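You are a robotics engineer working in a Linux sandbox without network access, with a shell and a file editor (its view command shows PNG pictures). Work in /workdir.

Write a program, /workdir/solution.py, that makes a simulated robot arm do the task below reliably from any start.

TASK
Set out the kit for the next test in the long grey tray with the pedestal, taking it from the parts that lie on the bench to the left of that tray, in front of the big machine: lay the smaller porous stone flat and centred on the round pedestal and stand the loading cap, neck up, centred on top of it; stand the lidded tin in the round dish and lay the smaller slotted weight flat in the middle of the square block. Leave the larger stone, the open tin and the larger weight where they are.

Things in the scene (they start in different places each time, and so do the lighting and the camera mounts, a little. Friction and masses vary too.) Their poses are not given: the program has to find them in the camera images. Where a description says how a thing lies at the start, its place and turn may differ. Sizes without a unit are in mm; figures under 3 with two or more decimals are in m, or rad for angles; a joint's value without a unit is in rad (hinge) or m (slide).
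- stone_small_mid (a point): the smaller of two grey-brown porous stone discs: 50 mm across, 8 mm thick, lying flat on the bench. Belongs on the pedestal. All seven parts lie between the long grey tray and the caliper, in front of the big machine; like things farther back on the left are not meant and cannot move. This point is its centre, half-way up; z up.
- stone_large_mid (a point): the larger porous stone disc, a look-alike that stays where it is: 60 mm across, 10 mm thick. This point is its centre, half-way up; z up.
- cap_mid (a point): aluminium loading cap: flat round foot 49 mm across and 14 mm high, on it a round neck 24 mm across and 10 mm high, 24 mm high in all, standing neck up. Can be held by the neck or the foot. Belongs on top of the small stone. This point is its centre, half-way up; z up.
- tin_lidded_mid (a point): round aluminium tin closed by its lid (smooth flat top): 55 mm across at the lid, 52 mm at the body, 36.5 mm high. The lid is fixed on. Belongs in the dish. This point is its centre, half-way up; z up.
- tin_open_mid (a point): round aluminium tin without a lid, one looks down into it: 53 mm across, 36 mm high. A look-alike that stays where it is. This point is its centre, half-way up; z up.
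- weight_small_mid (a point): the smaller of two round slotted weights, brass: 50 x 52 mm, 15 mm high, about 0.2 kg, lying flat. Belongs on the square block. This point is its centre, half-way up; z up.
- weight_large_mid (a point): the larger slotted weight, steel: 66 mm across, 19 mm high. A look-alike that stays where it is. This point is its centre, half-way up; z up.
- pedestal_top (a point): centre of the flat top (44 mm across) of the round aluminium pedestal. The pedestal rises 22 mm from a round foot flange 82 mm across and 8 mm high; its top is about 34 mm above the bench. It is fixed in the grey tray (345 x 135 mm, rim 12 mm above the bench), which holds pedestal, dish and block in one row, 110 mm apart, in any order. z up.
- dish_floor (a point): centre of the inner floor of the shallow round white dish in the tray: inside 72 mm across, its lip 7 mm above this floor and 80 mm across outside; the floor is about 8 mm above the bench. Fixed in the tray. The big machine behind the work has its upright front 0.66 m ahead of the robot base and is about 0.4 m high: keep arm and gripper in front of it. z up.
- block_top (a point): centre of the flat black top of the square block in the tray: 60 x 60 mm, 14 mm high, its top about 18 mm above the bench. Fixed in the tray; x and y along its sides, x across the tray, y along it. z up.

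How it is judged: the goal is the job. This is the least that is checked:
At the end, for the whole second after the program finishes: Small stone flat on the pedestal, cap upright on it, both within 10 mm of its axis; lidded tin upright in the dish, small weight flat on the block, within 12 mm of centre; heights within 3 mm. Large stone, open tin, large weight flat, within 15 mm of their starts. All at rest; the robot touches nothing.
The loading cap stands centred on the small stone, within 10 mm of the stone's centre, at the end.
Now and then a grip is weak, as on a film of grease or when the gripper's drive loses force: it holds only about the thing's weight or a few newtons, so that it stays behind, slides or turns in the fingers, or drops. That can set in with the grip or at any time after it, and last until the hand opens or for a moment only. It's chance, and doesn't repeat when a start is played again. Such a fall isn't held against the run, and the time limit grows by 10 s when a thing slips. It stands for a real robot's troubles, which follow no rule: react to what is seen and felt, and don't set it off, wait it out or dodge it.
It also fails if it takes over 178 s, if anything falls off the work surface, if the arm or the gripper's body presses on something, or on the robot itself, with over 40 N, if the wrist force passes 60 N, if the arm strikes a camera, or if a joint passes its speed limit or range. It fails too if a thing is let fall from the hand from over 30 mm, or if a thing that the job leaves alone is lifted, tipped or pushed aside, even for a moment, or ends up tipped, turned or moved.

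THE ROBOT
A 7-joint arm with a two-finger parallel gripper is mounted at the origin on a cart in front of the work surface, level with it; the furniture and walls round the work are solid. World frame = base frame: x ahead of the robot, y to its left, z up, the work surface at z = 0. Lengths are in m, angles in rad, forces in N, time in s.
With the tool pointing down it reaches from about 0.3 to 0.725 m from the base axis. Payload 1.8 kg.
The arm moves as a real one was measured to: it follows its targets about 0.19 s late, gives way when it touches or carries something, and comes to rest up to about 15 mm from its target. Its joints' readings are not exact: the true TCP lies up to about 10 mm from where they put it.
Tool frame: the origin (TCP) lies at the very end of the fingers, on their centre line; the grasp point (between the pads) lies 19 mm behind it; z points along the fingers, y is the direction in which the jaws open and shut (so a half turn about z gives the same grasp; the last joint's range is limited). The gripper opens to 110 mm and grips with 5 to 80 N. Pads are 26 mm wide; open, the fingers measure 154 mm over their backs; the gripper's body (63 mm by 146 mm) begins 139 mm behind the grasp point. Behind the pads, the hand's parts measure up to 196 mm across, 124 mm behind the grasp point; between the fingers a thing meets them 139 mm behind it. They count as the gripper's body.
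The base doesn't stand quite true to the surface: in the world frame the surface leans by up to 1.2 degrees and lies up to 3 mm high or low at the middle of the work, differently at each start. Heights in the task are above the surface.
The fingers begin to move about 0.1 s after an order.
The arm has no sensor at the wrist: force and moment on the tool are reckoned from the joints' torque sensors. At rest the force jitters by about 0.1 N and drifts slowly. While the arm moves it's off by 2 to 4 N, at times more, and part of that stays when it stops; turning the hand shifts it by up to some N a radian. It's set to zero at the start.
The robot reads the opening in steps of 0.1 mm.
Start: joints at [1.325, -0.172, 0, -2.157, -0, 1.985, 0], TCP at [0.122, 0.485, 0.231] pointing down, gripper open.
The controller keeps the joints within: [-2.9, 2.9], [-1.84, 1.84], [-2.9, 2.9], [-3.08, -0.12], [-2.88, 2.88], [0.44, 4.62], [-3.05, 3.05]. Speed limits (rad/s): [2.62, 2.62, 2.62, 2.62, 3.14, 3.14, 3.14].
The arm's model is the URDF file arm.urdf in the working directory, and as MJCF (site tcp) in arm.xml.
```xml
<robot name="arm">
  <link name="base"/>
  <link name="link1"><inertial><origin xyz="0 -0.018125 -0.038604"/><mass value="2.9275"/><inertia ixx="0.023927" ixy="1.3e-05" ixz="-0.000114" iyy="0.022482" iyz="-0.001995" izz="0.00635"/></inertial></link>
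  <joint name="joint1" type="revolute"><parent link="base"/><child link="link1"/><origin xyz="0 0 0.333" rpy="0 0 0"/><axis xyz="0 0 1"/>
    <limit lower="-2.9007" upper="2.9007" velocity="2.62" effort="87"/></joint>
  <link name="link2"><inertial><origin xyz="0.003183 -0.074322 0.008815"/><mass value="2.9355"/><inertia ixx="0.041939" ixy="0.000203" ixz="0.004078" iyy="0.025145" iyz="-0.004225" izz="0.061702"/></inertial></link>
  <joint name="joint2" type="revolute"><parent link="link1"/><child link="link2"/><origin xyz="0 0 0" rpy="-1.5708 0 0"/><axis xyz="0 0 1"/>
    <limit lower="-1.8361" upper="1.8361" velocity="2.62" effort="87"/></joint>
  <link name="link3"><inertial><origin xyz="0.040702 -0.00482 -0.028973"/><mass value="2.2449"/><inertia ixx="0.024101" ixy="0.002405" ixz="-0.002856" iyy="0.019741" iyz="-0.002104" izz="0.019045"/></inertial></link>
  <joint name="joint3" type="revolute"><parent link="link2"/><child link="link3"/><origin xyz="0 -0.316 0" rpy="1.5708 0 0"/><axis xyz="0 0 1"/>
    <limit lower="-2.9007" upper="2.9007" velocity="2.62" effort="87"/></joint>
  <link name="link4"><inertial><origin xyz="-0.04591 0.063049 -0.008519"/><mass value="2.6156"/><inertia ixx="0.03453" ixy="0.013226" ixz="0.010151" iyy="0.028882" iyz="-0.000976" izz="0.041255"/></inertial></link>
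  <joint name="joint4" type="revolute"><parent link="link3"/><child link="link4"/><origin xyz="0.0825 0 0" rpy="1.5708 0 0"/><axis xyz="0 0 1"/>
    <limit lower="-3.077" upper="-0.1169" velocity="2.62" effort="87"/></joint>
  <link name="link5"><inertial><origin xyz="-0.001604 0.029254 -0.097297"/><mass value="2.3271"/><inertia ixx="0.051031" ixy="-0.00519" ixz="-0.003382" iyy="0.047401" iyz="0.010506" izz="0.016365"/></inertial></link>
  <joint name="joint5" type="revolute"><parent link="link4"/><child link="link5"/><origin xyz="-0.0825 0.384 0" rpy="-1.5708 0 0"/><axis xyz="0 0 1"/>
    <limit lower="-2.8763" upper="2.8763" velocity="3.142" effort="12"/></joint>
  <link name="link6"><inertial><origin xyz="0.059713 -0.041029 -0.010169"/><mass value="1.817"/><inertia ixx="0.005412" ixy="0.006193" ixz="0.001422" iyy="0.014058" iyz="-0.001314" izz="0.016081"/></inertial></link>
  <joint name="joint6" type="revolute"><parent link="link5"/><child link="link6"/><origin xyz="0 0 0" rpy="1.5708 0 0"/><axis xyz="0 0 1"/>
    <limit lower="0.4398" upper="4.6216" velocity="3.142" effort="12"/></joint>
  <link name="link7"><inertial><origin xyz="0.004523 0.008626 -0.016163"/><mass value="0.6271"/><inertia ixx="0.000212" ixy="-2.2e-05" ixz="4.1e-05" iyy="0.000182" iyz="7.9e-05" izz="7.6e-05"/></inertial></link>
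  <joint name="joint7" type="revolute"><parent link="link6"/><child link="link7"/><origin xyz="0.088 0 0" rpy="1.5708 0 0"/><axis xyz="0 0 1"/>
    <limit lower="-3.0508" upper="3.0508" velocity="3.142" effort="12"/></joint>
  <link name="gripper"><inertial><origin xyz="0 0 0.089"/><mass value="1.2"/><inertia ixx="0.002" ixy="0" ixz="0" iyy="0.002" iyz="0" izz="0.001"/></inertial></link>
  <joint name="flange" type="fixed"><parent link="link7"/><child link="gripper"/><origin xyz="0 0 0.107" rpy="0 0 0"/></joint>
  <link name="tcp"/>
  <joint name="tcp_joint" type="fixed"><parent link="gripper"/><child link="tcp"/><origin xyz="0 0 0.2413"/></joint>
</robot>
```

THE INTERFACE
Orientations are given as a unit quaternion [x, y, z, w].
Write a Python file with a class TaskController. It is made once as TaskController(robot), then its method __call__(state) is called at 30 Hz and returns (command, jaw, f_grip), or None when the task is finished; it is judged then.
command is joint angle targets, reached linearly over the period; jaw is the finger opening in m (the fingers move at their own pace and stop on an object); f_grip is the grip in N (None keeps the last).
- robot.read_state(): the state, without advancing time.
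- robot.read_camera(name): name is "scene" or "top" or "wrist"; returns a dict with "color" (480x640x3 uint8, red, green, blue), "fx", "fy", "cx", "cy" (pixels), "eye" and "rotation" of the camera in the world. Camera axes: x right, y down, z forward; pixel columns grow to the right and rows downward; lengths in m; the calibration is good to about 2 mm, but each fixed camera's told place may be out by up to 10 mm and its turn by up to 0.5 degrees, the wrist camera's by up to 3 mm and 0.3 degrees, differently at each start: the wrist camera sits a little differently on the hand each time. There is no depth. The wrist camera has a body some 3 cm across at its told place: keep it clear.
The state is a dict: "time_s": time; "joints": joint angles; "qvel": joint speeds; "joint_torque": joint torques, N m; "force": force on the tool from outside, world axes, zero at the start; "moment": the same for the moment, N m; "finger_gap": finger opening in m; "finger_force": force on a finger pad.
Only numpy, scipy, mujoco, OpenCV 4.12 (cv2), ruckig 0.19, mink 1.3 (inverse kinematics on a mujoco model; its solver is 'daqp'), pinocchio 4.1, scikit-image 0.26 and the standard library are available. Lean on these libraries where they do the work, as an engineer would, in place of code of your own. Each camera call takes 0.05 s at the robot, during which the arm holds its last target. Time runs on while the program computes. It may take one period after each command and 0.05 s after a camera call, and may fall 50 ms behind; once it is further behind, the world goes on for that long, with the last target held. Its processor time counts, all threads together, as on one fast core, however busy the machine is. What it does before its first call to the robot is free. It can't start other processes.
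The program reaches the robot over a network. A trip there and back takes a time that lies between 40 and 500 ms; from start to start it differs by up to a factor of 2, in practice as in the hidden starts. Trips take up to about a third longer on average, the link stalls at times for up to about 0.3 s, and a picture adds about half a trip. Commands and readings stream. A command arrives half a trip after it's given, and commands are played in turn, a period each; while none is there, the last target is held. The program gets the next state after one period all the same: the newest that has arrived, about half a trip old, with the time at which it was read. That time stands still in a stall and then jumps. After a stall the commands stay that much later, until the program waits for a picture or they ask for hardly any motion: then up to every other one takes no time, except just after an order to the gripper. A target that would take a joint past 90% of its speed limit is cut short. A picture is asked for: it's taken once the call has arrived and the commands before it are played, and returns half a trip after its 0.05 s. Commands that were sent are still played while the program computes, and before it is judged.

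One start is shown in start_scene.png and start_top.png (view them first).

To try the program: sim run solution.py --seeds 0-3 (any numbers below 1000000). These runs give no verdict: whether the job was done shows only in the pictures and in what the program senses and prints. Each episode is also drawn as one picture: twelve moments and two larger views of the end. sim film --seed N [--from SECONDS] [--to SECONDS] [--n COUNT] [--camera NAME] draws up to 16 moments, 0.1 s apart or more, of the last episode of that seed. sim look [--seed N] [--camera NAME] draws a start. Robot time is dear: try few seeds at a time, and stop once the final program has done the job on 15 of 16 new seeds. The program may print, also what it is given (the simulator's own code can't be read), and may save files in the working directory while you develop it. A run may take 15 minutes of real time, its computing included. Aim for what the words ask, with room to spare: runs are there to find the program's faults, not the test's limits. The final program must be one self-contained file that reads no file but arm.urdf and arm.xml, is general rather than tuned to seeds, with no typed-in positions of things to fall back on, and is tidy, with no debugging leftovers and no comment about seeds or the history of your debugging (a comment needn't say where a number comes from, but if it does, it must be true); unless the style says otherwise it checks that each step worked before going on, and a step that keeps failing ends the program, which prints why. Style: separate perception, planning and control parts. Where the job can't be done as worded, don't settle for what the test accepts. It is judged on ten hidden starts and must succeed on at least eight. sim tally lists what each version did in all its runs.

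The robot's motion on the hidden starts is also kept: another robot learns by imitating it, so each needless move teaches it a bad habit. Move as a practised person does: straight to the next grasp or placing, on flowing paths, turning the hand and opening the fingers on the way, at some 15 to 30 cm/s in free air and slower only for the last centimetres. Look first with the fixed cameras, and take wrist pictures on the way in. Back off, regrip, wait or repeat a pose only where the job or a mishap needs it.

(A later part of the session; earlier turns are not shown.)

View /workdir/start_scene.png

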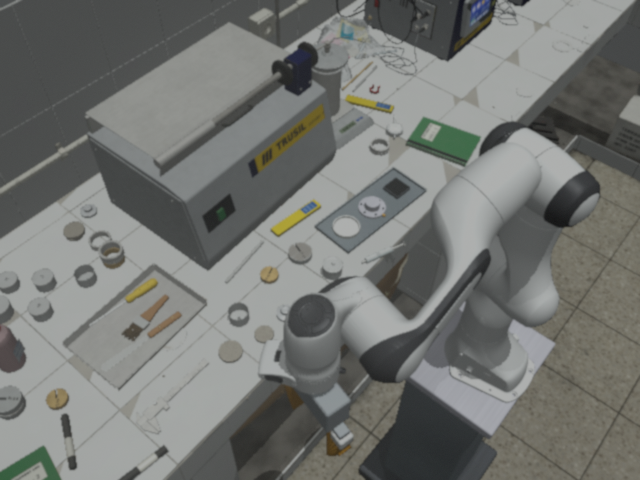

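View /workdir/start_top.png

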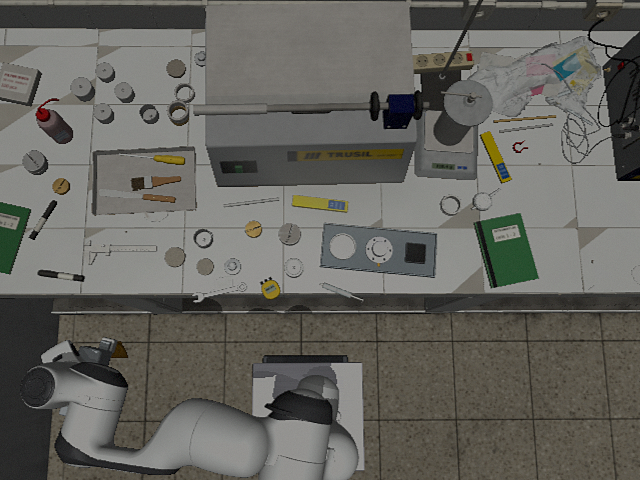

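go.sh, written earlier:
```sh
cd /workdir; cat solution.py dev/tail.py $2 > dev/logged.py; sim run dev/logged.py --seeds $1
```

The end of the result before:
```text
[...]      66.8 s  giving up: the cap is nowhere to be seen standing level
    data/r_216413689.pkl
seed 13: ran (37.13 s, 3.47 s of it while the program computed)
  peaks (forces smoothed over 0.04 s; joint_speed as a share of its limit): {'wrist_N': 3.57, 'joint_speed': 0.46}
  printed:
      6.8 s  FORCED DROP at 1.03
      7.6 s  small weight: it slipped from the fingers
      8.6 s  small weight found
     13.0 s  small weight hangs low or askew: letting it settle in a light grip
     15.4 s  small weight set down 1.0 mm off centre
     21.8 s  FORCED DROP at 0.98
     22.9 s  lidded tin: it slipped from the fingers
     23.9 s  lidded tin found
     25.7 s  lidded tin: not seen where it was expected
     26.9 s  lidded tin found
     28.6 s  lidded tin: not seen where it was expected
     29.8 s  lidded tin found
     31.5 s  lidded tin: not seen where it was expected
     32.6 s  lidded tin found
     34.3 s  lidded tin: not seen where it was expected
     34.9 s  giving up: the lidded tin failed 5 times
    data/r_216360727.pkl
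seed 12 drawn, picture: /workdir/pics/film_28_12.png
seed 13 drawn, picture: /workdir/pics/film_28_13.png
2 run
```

```bash
cd /workdir && sed -n 1,560p solution.py
```

```bash
cd /workdir && sed -n 560,1100p solution.py
```

```bash
cd /workdir && sim tally; ls dev data | head -80; cat dev/go.sh dev/drop.py
```

```text
"""Set out the test kit: stone and cap on the pedestal, tin in the dish, weight on the block.

Perception  finds everything in the top camera, then measures it with the wrist camera.
Planning    chooses the order of work, the turn of the hand and the travel heights.
Control     makes the soft, late arm follow jerk-limited strokes, and feels for contact.
Task        the sequence, with a check after each step and recovery from slips.

Units are m, rad, s and N. A thing's position is the centre of its underside.
"""
import itertools
from collections import Counter, deque
from dataclasses import dataclass

import cv2
import mink
import mujoco
import numpy as np
import ruckig
from scipy import ndimage
from scipy.spatial.transform import Rotation

cv2.setNumThreads(1)

PERIOD = 1 / 30
MACHINE_FRONT = 0.66
UP = np.array([0.0, 0.0, 1.0])


@dataclass(frozen=True)
class Part:
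    name: str
    radius: float
    height: float
    rings: tuple = ()        # circular edges seen from above, as (radius, height)
    least_fit: float = 0.0   # how well each of them must show in a wrist picture
    finish: str = ""         # what marks out its top face: "grainy", "brass" or "even"
    station: str = ""        # where it belongs
    tip_height: float = 0.0  # height of the fingertips above its underside when held
    mass: float = 0.0

    @property
    def face_height(self):
        return self.rings[0][1] if self.rings else self.height

    @property
    def thin(self):
        """Whether the fingertips must find the bench by touch to get hold of its rim."""
        return self.tip_height < 0.005


STONE = Part("small stone", 0.025, 0.008, rings=((0.0248, 0.008),), least_fit=0.6,
             finish="grainy", station="pedestal", tip_height=0.002, mass=0.03)
CAP = Part("cap", 0.0245, 0.024, rings=((0.0245, 0.008), (0.012, 0.024)), least_fit=0.42,
           station="pedestal", tip_height=0.003, mass=0.07)
TIN = Part("lidded tin", 0.0275, 0.0365, rings=tuple((r, 0.0365) for r in (0.0275, 0.023, 0.0195)),
           least_fit=0.25, finish="even", station="dish", tip_height=0.015, mass=0.04)
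WEIGHT = Part("small weight", 0.0255, 0.015, rings=((0.0249, 0.015),), least_fit=0.55,
              finish="brass", station="block", tip_height=0.006, mass=0.2)
LARGE_STONE = Part("large stone", 0.030, 0.010)
OPEN_TIN = Part("open tin", 0.0265, 0.036)
LARGE_WEIGHT = Part("large weight", 0.033, 0.019)
KIT = (STONE, CAP, TIN, WEIGHT)
PARTS = KIT + (LARGE_STONE, OPEN_TIN, LARGE_WEIGHT)
LOOK_ALIKE = {STONE: LARGE_STONE, TIN: OPEN_TIN}

TRAY_HALF = np.array([0.1725, 0.0675])
TRAY_RIM = 0.012
STATION_PITCH = 0.110
SEAT_HEIGHT = {"pedestal": 0.034, "dish": 0.008, "block": 0.018}
STATION_TOP = {"pedestal": 0.034, "dish": 0.015, "block": 0.018}
STATION_RADIUS = 0.042
CENTRING = 0.006  # a part farther than this from the middle of its seat is set down again

PAD_HALF_WIDTH = 0.013
FINGER_THICKNESS = 0.022


class Mishap(Exception):
    """A step did not work, but can be tried again."""


class Lost(Mishap):
    """A part has to be looked for, beginning at `place`."""

    def __init__(self, reason, place):
        super().__init__(reason)
        self.place = place


class GiveUp(Exception):
    """The job cannot be finished."""


def turn(angle):
    """Rotation about the vertical."""
    c, s = np.cos(angle), np.sin(angle)
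    return np.array([[c, -s, 0], [s, c, 0], [0, 0, 1]])


def hand_down(yaw):
    """Tool orientation, fingers down, with the camera side facing the direction `yaw`."""
    return turn(yaw) @ np.diag([1.0, -1.0, -1.0])


def apart(a, b):
    """Horizontal distance."""
    return float(np.hypot(a[0] - b[0], a[1] - b[1]))


# ======================================================================================
# Perception
# ======================================================================================

class View:
    """A picture with its calibration."""

    def __init__(self, shot):
        self.color = shot["color"]
        self.eye = np.asarray(shot["eye"], float)
        self.axes = Rotation.from_quat(shot["rotation"]).as_matrix()
        self.focal = np.array([shot["fx"], shot["fy"]])
        self.centre = np.array([shot["cx"], shot["cy"]])

    def project(self, points):
        local = (points - self.eye) @ self.axes
        return local[..., :2] / local[..., 2:] * self.focal + self.centre

    def onto_height(self, point, height):
        """Where the line of sight through `point` meets the given height."""
        ray = point - self.eye
        return self.eye + ray * (height - self.eye[2]) / ray[2]


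def sample(image, pixels, interpolation=cv2.INTER_LINEAR):
    """Image values at a 2-D array of pixel positions, zero outside the image."""
    return cv2.remap(image, pixels.astype(np.float32), None, interpolation)


def gradients(color):
    smooth = cv2.GaussianBlur(color.astype(np.float32), (0, 0), 0.7)
    return cv2.Sobel(smooth, -1, 1, 0, scale=1 / 8), cv2.Sobel(smooth, -1, 0, 1, scale=1 / 8)


def edge_directions(gu, gv, noise):
    """(cos 2a, sin 2a) of each edge's normal: a faint edge counts as much as a shadow's."""
    mean = np.full((1, 3), 1 / 3, np.float32)
    uu, vv, uv = (cv2.GaussianBlur(cv2.transform(p, mean), (0, 0), 0.8)
                  for p in (gu * gu, gv * gv, gu * gv))
    energy = uu + vv + noise ** 2
    return (uu - vv) / energy, 2 * uv / energy


def warmth(color):
    """Log ratio of red to blue, which depends little on brightness."""
    color = color.astype(np.float32) + 4
    return np.log(color[..., 0] / color[..., 2])


def within(value, low, high, scale):
    """Score that is zero inside a range and falls off outside it."""
    return -0.03 * np.minimum(((value - np.clip(value, low, high)) / scale) ** 2, 16)


@dataclass
class Tray:
    centre: np.ndarray
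    axes: np.ndarray  # columns: along the row, across it, up
    order: tuple      # the stations along the row

    def station(self, name):
        """The point at bench level under a station."""
        return self.centre + self.axes[:, 0] * (self.order.index(name) - 1) * STATION_PITCH

    def outside(self, points):
        """How far points lie outside the rim; negative inside it."""
        local = (points[..., :2] - self.centre[:2]) @ self.axes[:2, :2]
        return (np.abs(local) - TRAY_HALF).max(-1)


class Survey:
    """The strip of bench before the machine, rectified from the top camera."""

    CELL = 0.0015
    PLANE = 0.02

    def __init__(self, view):
        self.view = view
        x, y = np.meshgrid(np.arange(0.33, MACHINE_FRONT + 0.02, self.CELL),
                           np.arange(-0.62, 0.62, self.CELL), indexing="ij")
        self.points = np.stack([x, y, np.full_like(x, self.PLANE)], -1)
        color = sample(view.color, view.project(self.points), cv2.INTER_CUBIC)
        self.cos2, self.sin2 = edge_directions(*gradients(color), noise=1.0)
        self.warm = warmth(color)
        self.warm -= np.median(self.warm)
        self.light = np.log(color.astype(np.float32) + 4).mean(2)
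        self.light -= np.percentile(self.light, 75)
        self.busy = np.minimum(np.hypot(*gradients(self.light)) / 0.05, 1)

    def _offsets(self, radius):
        n = int(radius / self.CELL) + 3
        v, u = np.mgrid[-n:n + 1, -n:n + 1] * self.CELL
        return np.hypot(u, v), np.arctan2(v, u)

    def _ring(self, radius):
        """How well the edges follow a circle about each cell."""
        r, angle = self._offsets(radius)
        weight = np.exp(-0.5 * ((r - radius) / (0.6 * self.CELL)) ** 2)
        weight /= weight.sum()
        return (cv2.filter2D(self.cos2, -1, weight * np.cos(2 * angle))
                + cv2.filter2D(self.sin2, -1, weight * np.sin(2 * angle)))

    def _band(self, image, inner, outer):
        """Mean of an image over an annulus about each cell."""
        r, _ = self._offsets(outer)
        weight = (r >= inner) & (r <= outer)
        return cv2.filter2D(image.astype(np.float32), -1, weight / weight.sum())

    def _peaks(self, score, count):
        cells = np.argwhere(score == ndimage.maximum_filter(score, 27))
        cells = tuple(cells[np.argsort(-score[tuple(cells.T)])[:count]].T)
        return self.points[cells], score[cells]

    def _at(self, image, points):
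        cells = (points[..., :2] - self.points[0, 0, :2]) / self.CELL
        cells = np.moveaxis(cells.reshape(-1, 2), -1, 0)
        values = ndimage.map_coordinates(image, cells, order=1, mode="nearest")
        return values.reshape(points.shape[:-1])

    def _on_bench(self, point, seen_height):
        return self.view.onto_height(point, seen_height) * [1, 1, 0]

    def find_tray(self):
        """Two bright rounds and a black square in one row."""
        bright = self._band(self.light, 0.024, 0.038) - self._band(self.light, 0.044, 0.052)
        rounds, scores = self._peaks(self._ring(0.040) + np.minimum(bright, 0.4), 6)
        dark = self._band(self.light, 0.046, 0.052) - self._band(self.light, 0, 0.022)
        rows = []
        for i, j in itertools.permutations(range(len(rounds)), 2):
            a, b = rounds[i], rounds[j]
            for pitches, block in ((1, 2 * b - a), (2, (a + b) / 2)):
                if abs(apart(a, b) - pitches * STATION_PITCH) < 0.008:
                    score = scores[i] + scores[j] + min(float(self._at(dark, block)), 0.8)
                    rows.append((score, a, b, block))
        if not rows:
            raise GiveUp("the tray is not to be seen")
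        _, a, b, block = max(rows, key=lambda row: row[0])
        machined = self._band(self.busy, 0.016, 0.034) + self._ring(0.022)
        dish, pedestal = sorted((a, b), key=lambda p: float(self._at(machined, p)))
        row = sorted((("dish", dish), ("pedestal", pedestal), ("block", block)),
                     key=lambda station: station[1][1])
        places = np.array([self._on_bench(p, TRAY_RIM) for _, p in row])
        along = places[2] - places[0]
        return Tray(places.mean(0), turn(np.arctan2(along[1], along[0])), tuple(n for n, _ in row))

    def _part_scores(self):
        band, light, warm = self._band, self.light, self.warm
        ring25, ring27 = self._ring(0.025), self._ring(0.027)
        tint = band(warm, 0, 0.021)
        tint_beyond = band(warm, 0.026, 0.029) / np.maximum(tint, 0.05)
        face, rim = band(light, 0.008, 0.018), band(light, 0.021, 0.026)
        around = band(light, 0.033, 0.040)
        busy_core, busy_face = band(self.busy, 0, 0.018), band(self.busy, 0.009, 0.022)
        number = band(light, 0.007, 0.011) - band(light, 0, 0.004)
        brass = band(np.clip(1.8 - np.abs(warm - 0.62) / 0.22, 0, 1), 0, 0.022)
        shadow_tint = np.abs(band(warm, 0.033, 0.040))
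        metal = within(band(np.abs(warm), 0, 0.021) - np.minimum(shadow_tint, 0.1), -1, 0.04, 0.02)
        stone = within(tint, 0.1, 0.2, 0.02) + within(busy_core, 0, 0.25, 0.08)
        tin = ring27 + metal + within(number, 0.1, 1, 0.04)
        return {
            STONE: ring25 + stone + within(tint_beyond, -1, 0.2, 0.2),
            CAP: (0.4 * ring25 + 0.6 * self._ring(0.012) + metal + 0.15
                  + within(ring25, 0.4, 1, 0.08)
                  + within(number, -1, 0, 0.08) + within(busy_face, 0.55, 1, 0.1)
                  + within(band(light < -1.0, 0.026, 0.042), 0, 0.02, 0.04)),
            TIN: (tin + within(face - around, -0.1, 1, 0.08) + within(busy_face, 0, 0.4, 0.1)
                  + within(rim - face, -0.05, 1, 0.06)),
            WEIGHT: ring25 + brass - 0.9,
            LARGE_STONE: self._ring(0.030) + stone + within(tint_beyond, 0.8, 2, 0.2),
            OPEN_TIN: tin + within(rim, -1, -0.3, 0.1) + within(busy_face, 0.45, 1, 0.1),
            LARGE_WEIGHT: (self._ring(0.033) + within(tint, 0.04, 0.13, 0.02)
                           + within(busy_core, 0.45, 0.6, 0.08)),
        }

    def find_parts(self, tray):
        """For each part its likely places, led by the best joint assignment of all seven."""
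        allowed = ((self.points[..., 1] > tray.centre[1]) & (tray.outside(self.points) > 0.02)
                   & (self.points[..., 0] < MACHINE_FRONT - 0.02))
        count = 4
        peaks = [self._peaks(np.where(allowed, score, -9), count)
                 for score in self._part_scores().values()]
        places, scores = (np.array(column) for column in zip(*peaks))
        choices = np.array(list(itertools.product(range(count), repeat=len(PARTS))))
        total = scores[np.arange(len(PARTS)), choices].sum(1)
        for a, b in itertools.combinations(range(len(PARTS)), 2):
            clash = np.linalg.norm(places[a][:, None] - places[b], axis=-1) < 0.055
            total -= 9 * clash[choices[:, a], choices[:, b]]
        best = choices[np.argmax(total)]
        return {part: [self._on_bench(places[k, i], part.face_height)
                       for i in sorted(range(count), key=lambda i: i != best[k])]
                for k, part in enumerate(PARTS)}

    def clutter(self, points):
        """Share of the given bench points at which something other than bare bench shows."""
        odd = np.maximum(self._at(self.busy, points), np.abs(self._at(self.warm, points)) > 0.3)
        return odd.mean(-1)


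# An edge model has rows (point, anticlockwise tangent, shade). The shade is 1 where the inside
# is known to be the lighter side, -1 where it is the darker one, and otherwise 0.

def circle(radius, height, along=0.0, count=48, shade=0):
    angle = np.arange(count) * 2 * np.pi / count
    c, s, zero = np.cos(angle), np.sin(angle), np.zeros(count)
    return np.c_[along + radius * c, radius * s, zero + height, -s, c, zero, zero + shade]


def rectangle(half_length, half_width, height, along=0.0, count=12, shade=0):
    rows = []
    for side, share in itertools.product((-1, 1), np.linspace(-0.85, 0.85, count)):
        rows.append([along + share * half_length, side * half_width, height, -side, 0, 0, shade])
        rows.append([along + side * half_length, share * half_width, height, 0, side, 0, shade])
    return np.array(rows)


def part_edges(part, to_camera):
    """A part's rings, and the arc of its underside that faces the camera."""
    foot = circle(min(part.radius, 0.026), 0.0)
    facing = foot[:, :2] @ to_camera[:2] > 0.6 * part.radius * np.linalg.norm(to_camera[:2])
    return np.vstack([circle(*ring) for ring in part.rings] + [foot[facing]])


def level_pose(position):
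    return np.append(position, np.zeros(3))


def tray_edges(tray):
    """The outlines of the dish, the pedestal, the block and the rim, as they show from above."""
    along = {name: (i - 1) * STATION_PITCH for i, name in enumerate(tray.order)}
    return np.vstack([
        circle(0.0397, 0.016, along["dish"], shade=1),
        circle(0.0407, 0.012, along["pedestal"], shade=1),
        circle(0.022, STATION_TOP["pedestal"], along["pedestal"], 24),
        rectangle(0.0303, 0.0303, 0.012, along["block"], 10, shade=-1),
        rectangle(0.173, 0.068, 0.011, count=20, shade=-1)])


@dataclass
class Match:
    position: np.ndarray
    axes: np.ndarray
    quality: float  # 1 if every visible edge of the model is in the picture, 0 by chance
    snugness: float  # share of the model that lies within a fraction of a pixel of an edge


class WristView(View):
    """A wrist picture, in which edge models are located."""

    CAMERA_IN_TOOL = np.array([0.0802, 0.0151, -0.2209])
    CAMERA_TILT = Rotation.from_euler("ZX", [np.pi / 2, -0.2426]).as_matrix()

    def __init__(self, shot, gap):
        super().__init__(shot)
        self.tool_axes = self.axes @ self.CAMERA_TILT.T
        self.tcp = self.eye - self.tool_axes @ self.CAMERA_IN_TOOL
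        self.gu, self.gv = gradients(self.color)
        self.directions = np.dstack(edge_directions(self.gu, self.gv, noise=0.5))
        self.open = np.ones(self.color.shape[:2], np.float32)
        self.open[435:] = 0
        for side in (-1, 1):
            finger = [(x, side * (gap / 2 + y), z)
                      for z, half, thick in ((0, 0.014, 0.003), (-0.06, 0.016, 0.025),
                                             (-0.13, 0.016, 0.045))
                      for x in (-half, half) for y in (-0.001, thick)]
            self._hide(self.tcp + np.array(finger) @ self.tool_axes.T)

    def _hide(self, points):
        hull = cv2.convexHull(self.project(points).astype(np.int32))
        cv2.fillConvexPoly(self.open, hull, 0)

    def hide_part(self, part, position):
        """Leave out of later matches what a part covers."""
        self._hide(position + np.vstack([circle(part.radius + 0.002, z)[:, :3]
                                         for z in (0, part.face_height)]))

    def _outline(self, edges, pose):
        """Points, pixels and inward normals of a model at a pose (position, rotation vector)."""
        rotation = Rotation.from_rotvec(pose[3:]).as_matrix()
        points = edges[:, :3] @ rotation.T + pose[:3]
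        pixels = self.project(points)
        tangents = self.project(points + 1e-3 * edges[:, 3:6] @ rotation.T) - pixels
        tangents /= np.linalg.norm(tangents, axis=1, keepdims=True)
        return points, pixels, tangents[:, ::-1] * [1, -1]

    def _agreement(self, pixels, normals):
        """For each row of pixels, how well the picture's edges follow the model's."""
        wanted = np.c_[normals[:, 0] ** 2 - normals[:, 1] ** 2, 2 * normals.prod(1)]
        visible = sample(self.open, pixels)
        agree = np.einsum("ijk,jk,ij->i", sample(self.directions, pixels), wanted, visible)
        return agree / np.maximum(visible.sum(1), 0.4 * len(normals))

    def _shift(self, edges, pose, reach, keep_off=()):
        """The best horizontal shift of a pose, on a grid."""
        steps = np.arange(-reach, reach + 1e-6, max(0.0012, reach / 80))
        shifts = np.array(np.meshgrid(steps, steps, 0.0)).reshape(3, -1).T
        keep = np.linalg.norm(shifts, axis=1) <= reach
        for place in keep_off:
            keep &= np.linalg.norm((pose[:3] + shifts - place)[:, :2], axis=1) > 0.035
        if not keep.any():
            return pose
        shifts = shifts[keep]
        points, _, normals = self._outline(edges, pose)
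        scores = self._agreement(self.project(points + shifts[:, None]), normals)
        return pose + np.append(shifts[np.argmax(scores)], np.zeros(3))

    def _nearest_edges(self, pixels, normals, shades, window):
        """Along each normal: the offset of the edge found there, and its weight."""
        offsets = np.arange(-window, window + 0.01, 0.25)
        lines = pixels[:, None] + offsets[:, None] * normals[:, None]
        gu, gv = sample(self.gu, lines), sample(self.gv, lines)
        nu, nv = normals[:, 0, None, None], normals[:, 1, None, None]
        inward = gu * nu + gv * nv
        strength = np.linalg.norm(inward, axis=2) - np.linalg.norm(gu * nv - gv * nu, axis=2)
        strength *= inward.sum(2) * shades[:, None] >= 0
        crest = (strength == ndimage.maximum_filter1d(strength, 5, axis=1)) & (strength > 0)
        crest[:, [0, -1]] = False
        merit = crest * np.sqrt(np.abs(strength)) * np.exp(-(offsets / window) ** 2)
        rows, best = np.arange(len(pixels)), merit.argmax(1)
        weight = crest[rows, best] * np.minimum(strength[rows, best] / 4, 1)
        return offsets[best], weight * sample(self.open, pixels[None])[0]

    def _refine(self, edges, pose, guess, height_doubt, turn_doubt=1e-6):
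        """Pull a pose onto the picture's edges; the apparent size gives the height."""
        prior = np.diag([1, 1, height_doubt ** -2] + [turn_doubt ** -2] * 3)
        _, pixels, normals = self._outline(edges, pose)
        slope = np.array([((self._outline(edges, pose + 1e-4 * d)[1] - pixels) * normals).sum(1)
                          for d in np.eye(6)]) / 1e-4
        for window in (4, 3, 2.5, 2, 2):
            offset, weight = self._nearest_edges(pixels, normals, edges[:, 6], window)
            weight = weight / (1 + (2.5 * offset / window) ** 2)
            pose = pose + np.linalg.solve((slope * weight) @ slope.T + prior,
                                          (slope * weight) @ offset + prior @ (guess - pose))
            _, pixels, normals = self._outline(edges, pose)
        offset, weight = self._nearest_edges(pixels, normals, edges[:, 6], 2)
        return Match(pose[:3], Rotation.from_rotvec(pose[3:]).as_matrix(),
                     float(self._agreement(pixels[None], normals)[0]),
                     float(np.mean(weight * np.exp(-(offset / 0.8) ** 2))))

    def _has_finish(self, part, position):
        """Whether the top face of whatever lies at a position looks like the part's."""
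        face = np.array([circle(share * part.radius, part.face_height)[:, :3]
                         for share in np.linspace(0.35, 0.9, 12)])
        pixels = self.project(position + face)
        color = sample(self.color, pixels)
        light = color.mean(2) + 1
        bench = self.color[:260:4, ::4]
        bench = bench[bench.sum(2) >= np.percentile(bench.sum(2), 75)]
        brass = np.median(warmth(color)) - np.median(warmth(bench)) > 0.32
        grain = np.hypot(sample(self.gu, pixels).mean(2), sample(self.gv, pixels).mean(2)) / light
        spread = np.log(light.max(0) / light.min(0))  # from the middle to the rim
        return {"": True, "brass": brass, "even": np.percentile(spread, 30) < 0.2,
                "grainy": np.median(grain[:8]) > 0.012 and not brass}[part.finish]

    def _weakest_ring(self, part, position):
        outlines = [self._outline(circle(*ring), level_pose(position)) for ring in part.rings]
        return min(self._agreement(pixels[None], normals)[0] for _, pixels, normals in outlines)

    def _match_part(self, part, position, reach, height_doubt, keep_off=()):
        """Side walls show as close parallel edges, so the fit is started on each of them."""
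        edges, guess = part_edges(part, self.eye - position), level_pose(position)
        pose = self._shift(edges, guess, reach, keep_off)
        nudge = level_pose(0.008 * (self.eye - pose[:3]) / self.eye[2] * [1, 1, 0])
        return max((self._refine(edges, pose + k * nudge, guess, height_doubt) for k in (0, -1, 1)),
                   key=lambda match: match.snugness)

    def locate_part(self, part, position, reach, height_doubt, keep_off=()):
        """The part's match near a position, or None if it is not there, standing level."""
        match = self._match_part(part, position, reach, height_doubt, keep_off)
        found = (match.quality > 0.45 and self._weakest_ring(part, match.position) > part.least_fit
                 and self._has_finish(part, match.position))
        return match if found else None

    def search(self, part, place, heights, keep_off):
        """Look widely round a place on the bench, at several heights; the best match first."""
        matches = []
        for height in heights:
            seen = list(keep_off)
            for _ in range(2):
                rough = self._match_part(part, place + height * UP, 0.11, 0.008, seen)
                seen.append(rough.position)
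                match = self.locate_part(part, rough.position, 0.003, 0.008, keep_off)
                if match and match.quality > 0.55:
                    matches.append(match)
                    break
        return sorted(matches, key=lambda match: -match.snugness)

    def locate_tray(self, tray, reach):
        """The tray's pose, tilt included, or None. The fit is started at several heights."""
        edges = tray_edges(tray)
        guess = np.append(tray.centre, Rotation.from_matrix(tray.axes).as_rotvec())
        starts = [self._shift(edges, guess + level_pose(height * UP), reach)
                  for height in np.linspace(-0.5, 0.5, 5) * reach]
        match = max((self._refine(edges, pose, guess, 0.01, 0.01) for pose in starts),
                    key=lambda match: match.snugness)
        return Tray(match.position, match.axes, tray.order) if match.quality > 0.3 else None


class Bench:
    """What is known of where things are, in the frame of the arm's joint readings."""

    def __init__(self, survey):
        self.survey = survey
        self.surveyed_tray = survey.find_tray()
        self.candidates = survey.find_parts(self.surveyed_tray)
        self.measured = {}
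        self.measured_tray = None
        self.fixes = []  # (place in the survey, shift found there with the wrist camera)

    def shift(self, place):
        """Survey-to-arm shift, as last measured nearest to a place."""
        if not self.fixes:
            return np.zeros(3)
        return min(self.fixes, key=lambda fix: apart(fix[0], place))[1]

    def level(self, place):
        """Height of the bench at a place."""
        return self.shift(place)[2]

    def position(self, part):
        if part in self.measured:
            return self.measured[part]
        surveyed = self.candidates[part][0]
        return surveyed + self.shift(surveyed)

    @property
    def tray(self):
        if self.measured_tray:
            return self.measured_tray
        seen = self.surveyed_tray
        return Tray(seen.centre + self.shift(seen.centre), seen.axes, seen.order)

    def note_part(self, part, position):
        if part not in self.measured:
            surveyed, twin = self.candidates[part][0], LOOK_ALIKE.get(part)
            if apart(position, self.position(part)) < 0.04:
                self.fixes.append((surveyed, position - surveyed))
            elif twin and apart(position, self.position(twin)) < 0.04:
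                self.candidates[twin].insert(0, surveyed)  # the survey had swapped the two
        self.measured[part] = position

    def note_tray(self, tray):
        if not self.measured_tray:
            surveyed = self.surveyed_tray.centre
            self.fixes.append((surveyed, tray.centre - surveyed))
        self.measured_tray = tray

    def taken(self, part, place):
        """Where other parts lie. The survey may have mistaken a look-alike at `place`."""
        others = [other for other in PARTS if other is not part and (part, other) != (CAP, STONE)]
        twin = LOOK_ALIKE.get(part)
        if twin and part not in self.measured and apart(self.position(twin), place) < 0.04:
```

```text
        if twin and part not in self.measured and apart(self.position(twin), place) < 0.04:
            others.remove(twin)
        return [self.position(other) for other in others]

    def other_guesses(self, part):
        """Where else the survey thought a part might be."""
        if part in self.measured:
            return []
        guesses = [place + self.shift(place) for place in self.candidates[part][1:]]
        return [guess for guess in guesses
                if all(apart(guess, place) > 0.04 for place in self.taken(part, guess))]

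    def support(self, part, place):
        """Height of the highest thing on which a part at this place could rest."""
        below = self.obstacles(without=part)
        near = np.linalg.norm(below[:, :2] - place[:2], axis=1) < below[:, 2] + part.radius
        on_tray = self.tray.outside(place) < part.radius
        return below[near, 3].max(initial=self.level(place) + on_tray * TRAY_RIM)

    def raised(self, part):
        """Whether a part lies on another or on a station."""
        below = self.obstacles(without=part)
        distance = np.linalg.norm(below[:, :2] - self.position(part)[:2], axis=1)
        return bool((distance < below[:, 2]).any())

    def seat(self, part):
        """Where a part belongs."""
        height = SEAT_HEIGHT[part.station] + (STONE.height if part is CAP else 0)
        return self.tray.station(part.station) + height * UP

    def offset(self, part):
        """How far a part is from the middle of its seat; the cap answers to the stone too."""
        place = self.position(part)
        return max(apart(place, self.seat(part)),
                   apart(place, self.position(STONE)) if part is CAP else 0.0)

    def seated(self, part):
        return (self.offset(part) < CENTRING
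                and abs(self.position(part)[2] - self.seat(part)[2]) < 0.008)

    def obstacles(self, without=None):
        """Rows of (x, y, radius, height of top) for the parts and stations."""
        rows = [(*self.position(p)[:2], p.radius, self.position(p)[2] + p.height)
                for p in PARTS if p is not without]
        rows += [(*self.tray.station(name)[:2], STATION_RADIUS, self.tray.centre[2] + top)
                 for name, top in STATION_TOP.items()]
        return np.array(rows)


# ======================================================================================
# Planning
# ======================================================================================

# Plan view of the hand, wrist and camera in the tool frame, as circles (x, y, radius).
HAND_CIRCLES = np.array([(x, y, 0.0) for x in (-0.032, 0.032) for y in (-0.098, 0.098)]
                        + [(0, 0, 0.055), (0.045, 0.045, 0.04), (0.080, 0.015, 0.022)])
LAST_JOINT_RANGE = 2.95
REACH = 0.72
LEAST_CLEARANCE = 0.008  # from the machine; below this the hand is turned anew
LOW_CLUTTER = 0.02       # height allowed for tools and such on the bench
HEADROOM = 0.02


def work_order(tray):
    """The farthest station first, so that nothing is carried over what is already set out."""
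    return sorted(KIT, key=lambda part: tray.order.index(part.station))


def opening_for(part):
    return 2 * part.radius + 0.020


def machine_clearance(x, yaw):
    """Distance from the hand to the machine's front, for arrays of TCP x and yaw."""
    x, yaw = np.asarray(x)[..., None], np.asarray(yaw)[..., None]
    cx, cy, radius = HAND_CIRCLES.T
    return MACHINE_FRONT - (x + cx * np.cos(yaw) + cy * np.sin(yaw) + radius).max(-1)


def finger_footprints(place, yaws, opening):
    """For each yaw, the bench points under the two open fingers."""
    local = np.array([(x, side * (opening / 2 + y), 0) for side in (-1, 1)
                      for x in np.linspace(-PAD_HALF_WIDTH, PAD_HALF_WIDTH, 5)
                      for y in np.linspace(0, FINGER_THICKNESS, 4)])
    return np.array([place + local @ turn(yaw).T for yaw in yaws])


def grasp_cost(bench, part, yaws, blocked):
    """Cost of coming down round a part at each yaw, from what lies next to it."""
    place = bench.position(part)
    prints = finger_footprints(place, yaws, opening_for(part))
    near = bench.obstacles(without=part)
    near = near[near[:, 3] > place[2] + part.tip_height + 0.002]
    room = np.linalg.norm(prints[:, :, None, :2] - near[:, :2], axis=-1) - near[:, 2]
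    room = np.minimum(room.min((1, 2), initial=1.0), np.abs(bench.tray.outside(prints)).min(1))
    cost = (np.maximum(0.016 - room, 0) / 0.008) ** 2
    if bench.tray.outside(place) > 0:
        cost += 3 * bench.survey.clutter(prints - bench.shift(place))
    for yaw in blocked:
        cost += 5 * np.cos(yaws - yaw) ** 4
    return cost


def search_places(bench, part, first):
    """Where to look for a lost part: at the likeliest place, at other guesses, then round about."""
    around = [first + step for step in 0.11 * np.array([(0, -1, 0), (0, 1, 0), (-0.7, 0, 0)])]
    for x, y, _ in [first] + bench.other_guesses(part) + around:
        place = np.array([min(x, MACHINE_FRONT - 0.08), y, 0.0])
        place *= min(1.0, REACH / np.linalg.norm(place))
        yield place + bench.level(place) * UP


def choose_yaw(start, start_yaw, goal, extra_cost=None):
    """The least turn of the hand that keeps it off the machine all the way to the goal."""
    bearing = np.arctan2(goal[1], goal[0])
    yaws = start_yaw + np.arange(-120, 121) * 0.05
    yaws = yaws[np.abs(yaws - bearing) < LAST_JOINT_RANGE]
    share = np.linspace(0, 1, 12)[1:, None]
    clearance = machine_clearance(start[0] + share * (goal[0] - start[0]),
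                                  start_yaw + share * (yaws - start_yaw))
    cost = np.abs(yaws - start_yaw) + ((np.maximum(0.015 - clearance, 0) / 0.005) ** 2).max(0)
    if extra_cost:
        cost += extra_cost(yaws)
    return yaws[np.argmin(cost)]


def highest_on_route(obstacles, start, goal, half_width):
    """Top of the highest obstacle within `half_width` of a straight route."""
    route = goal[:2] - start[:2]
    relative = obstacles[:, :2] - start[:2]
    share = np.clip(relative @ route / max(route @ route, 1e-9), 0, 1)
    distance = np.linalg.norm(relative - share[:, None] * route, axis=1)
    return obstacles[distance < obstacles[:, 2] + half_width, 3].max(initial=-np.inf)


# ======================================================================================
# Control
# ======================================================================================

class Stroke:
    """Jerk-limited motion of a few coordinates along a line; can be redirected at any time."""

    def __init__(self, position):
        size = len(position)
        self.generator = ruckig.Ruckig(size, PERIOD)
        self.input, self.output = ruckig.InputParameter(size), ruckig.OutputParameter(size)
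        self.input.current_position = list(position)
        self.input.synchronization = ruckig.Synchronization.Phase
        self.goal = np.array(position)
        self.moving = False
        self.time_left = 0.0

    @property
    def position(self):
        return np.array(self.input.current_position)

    @property
    def velocity(self):
        return np.array(self.input.current_velocity)

    def go(self, goal, speed, acceleration, jerk, end_velocity=0.0, duration=None):
        self.goal = np.array(goal, float)
        self.input.control_interface = ruckig.ControlInterface.Position
        self.input.target_position = list(goal)
        self.input.target_velocity = [end_velocity] * len(goal)
        self.input.max_velocity = list(speed)
        self.input.max_acceleration = list(acceleration)
        self.input.max_jerk = list(jerk)
        self.input.minimum_duration = duration
        self.moving = True

    def brake(self):
        self.input.control_interface = ruckig.ControlInterface.Velocity
        self.input.target_velocity = [0.0] * len(self.goal)
        self.input.minimum_duration = None

    def step(self):
        if self.moving:
            result = self.generator.update(self.input, self.output)
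            self.output.pass_to_input(self.input)
            self.moving = result == ruckig.Result.Working
            self.time_left = max(self.output.trajectory.duration - self.output.time, 0.0)


class Arm:
    """Turns strokes of the TCP into joint targets.

    The arm acts like springs and dampers, in the joints and at the flange, working against
    joint friction. The targets lead the wanted path by the deflection that this takes.
    """

    JOINT_STIFFNESS = np.diag([40.0, 30, 50, 25, 35, 25, 10])
    JOINT_DAMPING = np.diag([4.0, 6, 5, 5, 3, 2, 1])
    FLANGE_STIFFNESS = np.diag([400.0, 400, 400, 15, 15, 15])
    FLANGE_DAMPING = np.diag([37.0, 37, 37, 2, 2, 2])
    FRICTION = np.array([0.63, 0.72, 0, 0.74, 0, 0.58, 0.4])
    TORQUE_BIAS = np.array([0.4, -0.77, 0, 0.82, 0, 0.16, 0.02])
    FRICTION_TRAVEL = 0.0015  # joint travel over which the friction changes side

    def __init__(self):
        self.model = mujoco.MjModel.from_xml_path("arm.xml")
        self.data = mujoco.MjData(self.model)
        self.wanted = mink.Configuration(self.model)
        self.tcp_task = mink.FrameTask("tcp", "site", position_cost=1.0, orientation_cost=0.5)
        self.elbow_task = mink.PostureTask(self.model, cost=[0, 0, 1, 0, 0, 0, 0])
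        self.elbow_task.set_target(np.zeros(7))
        self.limits = [mink.ConfigurationLimit(self.model, min_distance_from_limits=0.04)]
        self.friction_side = np.zeros(7)
        self.joint_speed = np.zeros(7)
        self.payload = 0.0
        self.history = deque(maxlen=4)  # (time, TCP position, vertical force)
        self.fresh = False              # whether the last state was newer than the one before
        self.state = self.tcp = self.across = self.lift = None

    def sense(self, state):
        self.state = state
        self.data.qpos[:] = state["joints"]
        mujoco.mj_kinematics(self.model, self.data)
        self.tcp = self.data.site("tcp").xpos.copy()
        self.fresh = not self.history or state["time_s"] > self.history[-1][0]
        if self.fresh:
            self.history.append((state["time_s"], self.tcp, state["force"][2]))
        if self.across is None:
            axes = self.data.site("tcp").xmat.reshape(3, 3)
            self.across = Stroke([*self.tcp[:2], np.arctan2(axes[1, 0], axes[0, 0])])
            self.lift = Stroke([self.tcp[2]])
            self.wanted.update(state["joints"])

    @property
    def position(self):
        """Where the TCP is being sent at present."""
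        return np.append(self.across.position[:2], self.lift.position)

    @property
    def yaw(self):
        return self.across.position[2]

    @property
    def moving(self):
        return self.across.moving or self.lift.moving

    @property
    def vertical_force(self):
        return np.mean([row[2] for row in list(self.history)[-2:]])

    @property
    def tcp_velocity(self):
        first, last = self.history[0], self.history[-1]
        return (last[1] - first[1]) / max(last[0] - first[0], PERIOD)

    def move_across(self, place, yaw):
        route = np.abs(place[:2] - self.position[:2])
        share = np.maximum(route / max(np.linalg.norm(route), 1e-6), 0.3)
        self.across.go([*place[:2], yaw], [*(0.27 * share), 1.4], [*(0.8 * share), 4.0],
                       [*(5.0 * share), 20.0])

    def move_to_height(self, height, speed=0.2, end_velocity=0.0, duration=None):
        self.lift.go([height], [speed], [0.8], [6.0], end_velocity, duration)

    def brake(self):
        self.across.brake()
        self.lift.brake()

    def command(self):
        """Advance the strokes by one period and return the joint targets."""
        self.across.step()
        self.lift.step()
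        before = self.wanted.q
        self.tcp_task.set_target(mink.SE3.from_rotation_and_translation(
            mink.SO3.from_matrix(hand_down(self.yaw)), self.position))
        for _ in range(3):
            velocity = mink.solve_ik(self.wanted, [self.tcp_task, self.elbow_task], PERIOD,
                                     "daqp", damping=1e-5, limits=self.limits)
            self.wanted.integrate_inplace(velocity, PERIOD)
        return self.wanted.q + self._deflection(self.wanted.q - before)

    def _deflection(self, step):
        model, data = self.model, self.wanted.data
        jacobian, inertia_torque = np.zeros((6, 7)), np.zeros(7)
        mujoco.mj_jacBody(model, data, jacobian[:3], jacobian[3:], model.body("gripper").id)
        speed = step / PERIOD
        mujoco.mj_makeM(model, data)
        mujoco.mj_mulM(model, data, inertia_torque, (speed - self.joint_speed) / PERIOD)
        self.joint_speed = speed
        self.friction_side = np.clip(self.friction_side + 2 * step / self.FRICTION_TRAVEL, -1, 1)
        stiffness = self.JOINT_STIFFNESS + jacobian.T @ self.FLANGE_STIFFNESS @ jacobian
        damping = self.JOINT_DAMPING + jacobian.T @ self.FLANGE_DAMPING @ jacobian
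        torque = (self.TORQUE_BIAS + self.FRICTION * self.friction_side + damping @ speed
                  + inertia_torque + jacobian[2] * 9.81 * self.payload)
        return np.linalg.solve(stiffness, torque)


# ======================================================================================
# Task
# ======================================================================================

class TaskController:
    """Runs the job as a generator that yields once per control period."""

    LIGHT_GRIP, FIRM_GRIP = 5.0, 25.0
    CREEP_SPEED, TOUCH_SPEED = 0.03, 0.012
    TOUCH_ALLOWANCE = 0.002  # the lower fingertip touches first, and the arm lifts off a little far
    GREATEST_GIVE = 0.015    # how far the pads may close below a held part's width
    FULLY_OPEN = 0.11
    TRIES = 5

    def __init__(self, robot):
        self.robot = robot
        self.arm = Arm()
        self.bench = None
        self.jaw, self.grip = self.FULLY_OPEN, self.FIRM_GRIP
        self.held = None
        self.done = set()
        self.lost = {}                             # part -> where to begin looking for it
        self.blocked = {part: [] for part in KIT}  # yaws at which a finger met something
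        self.steps = self._job()

    def __call__(self, state):
        self.arm.sense(state)
        try:
            next(self.steps)
        except StopIteration:
            return None
        return self.arm.command(), self.jaw, self.grip

    def _say(self, text):
        print(f"{self.arm.state['time_s']:5.1f} s  {text}")

    def _look(self, gap):
        return WristView(self.robot.read_camera("wrist"), gap)

    def _measure_tray(self, view):
        """Update the tray's pose from a wrist picture; returns whether it was seen."""
        bench = self.bench
        tray = view.locate_tray(bench.tray, 0.012 if bench.measured_tray else 0.028)
        if tray:
            bench.note_tray(tray)
        return tray is not None

    # ---- the job

    def _job(self):
        try:
            self.bench = Bench(Survey(View(self.robot.read_camera("top"))))
            order, failures = work_order(self.bench.tray), Counter()
            while waiting := [part for part in order if part not in self.done]:
                part = waiting[0]
                try:
                    yield from self._set_out(part)
                except Mishap as mishap:
                    self._say(f"{part.name}: {mishap}")
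                    yield from self._recover(part, mishap)
                    failures[part] += 1
                    if failures[part] == self.TRIES:
                        raise GiveUp(f"the {part.name} failed {self.TRIES} times") from None
            self._say("the kit is set out")
        except GiveUp as reason:
            self._say(f"giving up: {reason}")
        if not self.held:
            self.arm.move_to_height(self.arm.position[2] + 0.08)
            yield from self._finish_moving()

    def _set_out(self, part):
        if part in self.lost:
            yield from self._find(part)
            return
        yield from self._pick(part)
        yield from self._place(part)
        self.done.add(part)

    def _pick(self, part):
        arm, bench = self.arm, self.bench

        def best_yaw():
            return choose_yaw(arm.position, arm.yaw, bench.position(part),
                              lambda yaws: grasp_cost(bench, part, yaws, self.blocked[part]))

        place, yaw = bench.position(part), best_yaw()
        hover, reach = (0.06, 0.025) if bench.fixes else (0.085, 0.04)
        yield from self._travel(place + hover * UP, yaw, opening_for(part))
        view = self._look(self.jaw)
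        match = view.locate_part(part, place, reach, 0.008, bench.taken(part, place))
        if not match:
            raise Lost("not seen where it was expected", place)
        place = match.position
        bench.note_part(part, place)
        if machine_clearance(place[0], yaw) < LEAST_CLEARANCE:
            yaw = best_yaw()
        yield from self._line_up(place, yaw, place[2] + part.height + 0.012)
        yield from self._straddle(part, place[2])
        yield from self._close_on(part)

    def _place(self, part):
        arm, bench = self.arm, self.bench
        yaw = choose_yaw(arm.position, arm.yaw, bench.seat(part))
        for hover in (0.03, 0.08):
            yield from self._travel(bench.seat(part) + (part.tip_height + hover) * UP, yaw)
            view = self._look(arm.state["finger_gap"])
            carried = view.tcp - part.tip_height * UP
            if match := view.locate_part(part, carried, 0.012, 0.001):
                carried = match.position
            view.hide_part(part, carried)
            if self._measure_tray(view):
                break
        else:
            raise GiveUp("the wrist camera does not find the tray")
        seat = bench.seat(part)
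        if part is CAP:
            seat[:2] = (seat[:2] + bench.position(STONE)[:2]) / 2
        if machine_clearance(seat[0], yaw) < LEAST_CLEARANCE:
            yaw = choose_yaw(arm.position, arm.yaw, seat)
        off_centre = turn(yaw - arm.yaw) @ (carried - view.tcp) * [1, 1, 0]
        goal = seat - off_centre + part.tip_height * UP
        yield from self._line_up(goal, yaw, goal[2] + 0.016)
        yield from self._set_down(goal[2])
        yield from self._open_from(part)
        match = self._look(self.jaw).locate_part(part, seat, 0.015, 0.002)
        if not match:
            raise Lost("not seen lying flat on its seat", seat)
        bench.note_part(part, match.position)
        if not bench.seated(part):
            raise Mishap(f"it came to lie {bench.offset(part) * 1000:.0f} mm off centre")
        self._say(f"{part.name} set down {bench.offset(part) * 1000:.1f} mm off centre")

    # ---- mishaps

    def _recover(self, part, mishap):
        """Stop and free the hand, ready for another try."""
        self.arm.brake()
        if isinstance(mishap, Lost):
            self.lost[part] = mishap.place
        yield from self._open_from(part)
        yield from self._finish_moving()

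    def _find(self, part):
        """Look for a lost part, and see whether it upset anything that was set out."""
        arm, bench = self.arm, self.bench
        first = self.lost.pop(part)
        heights = (0.002, 0.018, 0.038) if part in bench.measured else (0.0,)
        for place in search_places(bench, part, first):
            yaw = choose_yaw(arm.position, arm.yaw, place)
            yield from self._travel(place + 0.11 * UP, yaw, self.FULLY_OPEN)
            view = self._look(self.jaw)
            matches = view.search(part, place, heights, bench.taken(part, place))
            found = [match.position for match in matches
                     if match.position[2] < bench.support(part, match.position) + 0.012]
            if found:
                break
        else:
            raise GiveUp(f"the {part.name} is nowhere to be seen standing level")
        bench.note_part(part, found[0])
        for other in list(self.done):
            was = bench.position(other)
            if apart(was, first) < 0.07 and apart(was, found[0]) > 0.02:
                self._check_again(other, view)
        if bench.tray.outside(found[0]) < 0 and self._measure_tray(view) and bench.seated(part):
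            self._say(f"{part.name} lies on its seat, {bench.offset(part) * 1000:.1f} mm off centre")
            self.done.add(part)
        else:
            self._say(f"{part.name} found")

    def _check_again(self, part, view):
        """Put a part that was set out back on the list unless the picture shows it seated."""
        was = self.bench.position(part)
        match = view.locate_part(part, was, 0.012, 0.003)
        if match:
            self.bench.note_part(part, match.position)
        else:
            self.lost[part] = was
        if not (match and self.bench.seated(part)):
            self.done.remove(part)

    def _check_grip(self):
        arm = self.arm
        if self.held and arm.state["finger_gap"] < 2 * self.held.radius - self.GREATEST_GIVE:
            raise Lost("it slipped from the fingers", arm.tcp + 0.05 * arm.tcp_velocity)

    # ---- moves

    def _finish_moving(self, early=0.0):
        """Let the strokes run out, or until `early` seconds before their end."""
        arm = self.arm
        yield
        while arm.moving and max(arm.across.time_left, arm.lift.time_left) >= early:
            self._check_grip()
            yield

    def _travel(self, goal, yaw, opening=None):
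        """Up, across and down to the goal in one arc, just high enough for what lies below."""
        arm, bench = self.arm, self.bench
        obstacles = bench.obstacles(without=self.held)
        hanging = self.held.tip_height if self.held else 0.0
        headroom = HEADROOM if bench.fixes else 2 * HEADROOM
        started, height = False, None
        while not started or arm.moving:
            top = hanging + max(highest_on_route(obstacles, arm.position, goal, 0.065),
                                bench.level(arm.position) + LOW_CLUTTER)
            if not started and arm.position[2] + 0.15 * arm.lift.velocity[0] > top:
                arm.move_across(goal, yaw)
                self.jaw = opening or self.jaw
                started = True
                yield
            wanted = max(goal[2], top + headroom)
            if height is None or abs(wanted - height) > 0.005:
                height = wanted
                sinking = started and height < arm.position[2]
                arm.move_to_height(height, duration=arm.across.time_left if sinking else None)
            self._check_grip()
            yield

    def _line_up(self, goal, yaw, safe_height):
        """Come over the goal, sinking meanwhile no lower than the safe height."""
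        arm = self.arm
        arm.move_across(goal, yaw)
        if abs(yaw - arm.yaw) < 0.1:
            arm.move_to_height(min(safe_height, arm.position[2]))
        while apart(arm.position, goal) > 0.003 or abs(yaw - arm.yaw) > 0.05:
            self._check_grip()
            yield

    def _feel_down(self, expected, overtravel, touching):
        """Go down, the last centimetre slowly; returns the height of a touch, or None."""
        arm = self.arm
        for height, speed, end_speed in ((expected + 0.008, 0.15, self.CREEP_SPEED),
                                         (expected - 0.001, self.CREEP_SPEED, self.TOUCH_SPEED),
                                         (expected - overtravel, self.TOUCH_SPEED, 0.0)):
            if arm.position[2] > height + (0.002 if end_speed else 0):
                arm.move_to_height(height, speed, -end_speed)
                while arm.lift.moving:
                    if touching():
                        return arm.tcp[2]
                    self._check_grip()
                    yield
        for _ in range(20):  # the arm is still catching up
            if touching():
                return arm.tcp[2]
            if arm.tcp[2] < arm.position[2] + 0.0005:
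                break
            yield
        return None
```

```text
version 1, dev/probe0.py: 2 runs, on seeds 0-1; peak wrist force 0 N, highest fall 0 mm, largest shift of a thing to be left alone 0 mm
version 2, dev/probe1.py: 2 runs, on seeds 0-1; peak wrist force 1 N, highest fall 0 mm, largest shift of a thing to be left alone 0 mm
version 3, dev/logged.py: 2 runs, on seeds 0-1; peak wrist force 15 N, highest fall 0 mm, largest shift of a thing to be left alone 0 mm
version 4, dev/logged.py: 3 runs, on seeds 0-2; peak wrist force 8 N, highest fall 0 mm, largest shift of a thing to be left alone 0 mm
version 5, dev/logged.py: 4 runs, on seeds 2-5; peak wrist force 6 N, highest fall 0 mm, largest shift of a thing to be left alone 0 mm
version 6, dev/logged.py: 4 runs, on seeds 4-7; peak wrist force 9 N, highest fall 0 mm, largest shift of a thing to be left alone 0 mm
version 7, dev/logged.py: 4 runs, on seeds 8-11; peak wrist force 9 N, highest fall 37 mm, largest shift of a thing to be left alone 0 mm
version 8, dev/logged.py: 4 runs, on seeds 106,111,151,156; peak wrist force 9 N, highest fall 0 mm, largest shift of a thing to be left alone 0 mm
version 9, dev/logged.py: 1 runs, on seeds 111; peak wrist force 7 N, highest fall 0 mm, largest shift of a thing to be left alone 0 mm
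version 10, dev/logged.py: 2 runs, on seeds 12-13; peak wrist force 5 N, highest fall 39 mm, largest shift of a thing to be left alone 4 mm
The program as it stands hasn't run.
data:
lab.pkl
p0_1799213390351544028.pkl
p0_1799213391190216768.pkl
p1_1799213467066786376.pkl
p1_1799213467179357609.pkl
r_214367959.pkl
r_214368423.pkl
r_214435702.pkl
r_214438759.pkl
r_214440520.pkl
r_214870010.pkl
r_214878209.pkl
r_214880414.pkl
r_214892059.pkl
r_215140720.pkl
r_215141974.pkl
r_215152705.pkl
r_215160706.pkl
r_215392789.pkl
r_215407316.pkl
r_215419298.pkl
r_215421579.pkl
r_215566935.pkl
r_215605553.pkl
r_215638505.pkl
r_215680942.pkl
r_216304340.pkl
r_216360727.pkl
r_216413689.pkl
tops.pkl

dev:
a.py
b.py
c.py
cal.py
conf.py
crop.py
d.py
drop.py
err.py
fit.py
fit2.py
full.py
gaps.py
go.sh
lab.py
logged.py
ls.py
over.py
plot.py
probe0.py
probe1.py
reg.py
rest.py
show.py
swap.py
tail.py
top1.py
top2.py
ttop.py
cd /workdir; cat solution.py dev/tail.py $2 > dev/logged.py; sim run dev/logged.py --seeds $1

import random as _rd
_B2=TaskController
class TaskController(_B2):
    """drops each part once, somewhere on the carry"""
    def __init__(s,r):
        super().__init__(r);s._did=set();s._open=0;s._from=None;s._rng=_rd.Random()
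    def __call__(s,st):
        if s._open and st['finger_gap']>s._gap+.004 and s.held: st=dict(st,finger_gap=.03)
        o=super().__call__(st)
        if o is None: return o
        h=s.held
        if h and h not in s._did:
            if s._from is None: s._from=s.arm.position;s._u=s._rng.uniform(.15,1.1)
            tot=apart(s._from,s.bench.seat(h))
            if apart(s.arm.position,s._from)>min(s._u*tot,tot-.003):
                s._did.add(h);s._open=1;s._gap=st['finger_gap'];s._from=None;s._say('FORCED DROP at %.2f'%s._u)
        if not h: s._open=0;s._from=None
        return (o[0],s._gap+.016,o[2]) if s._open else o
```

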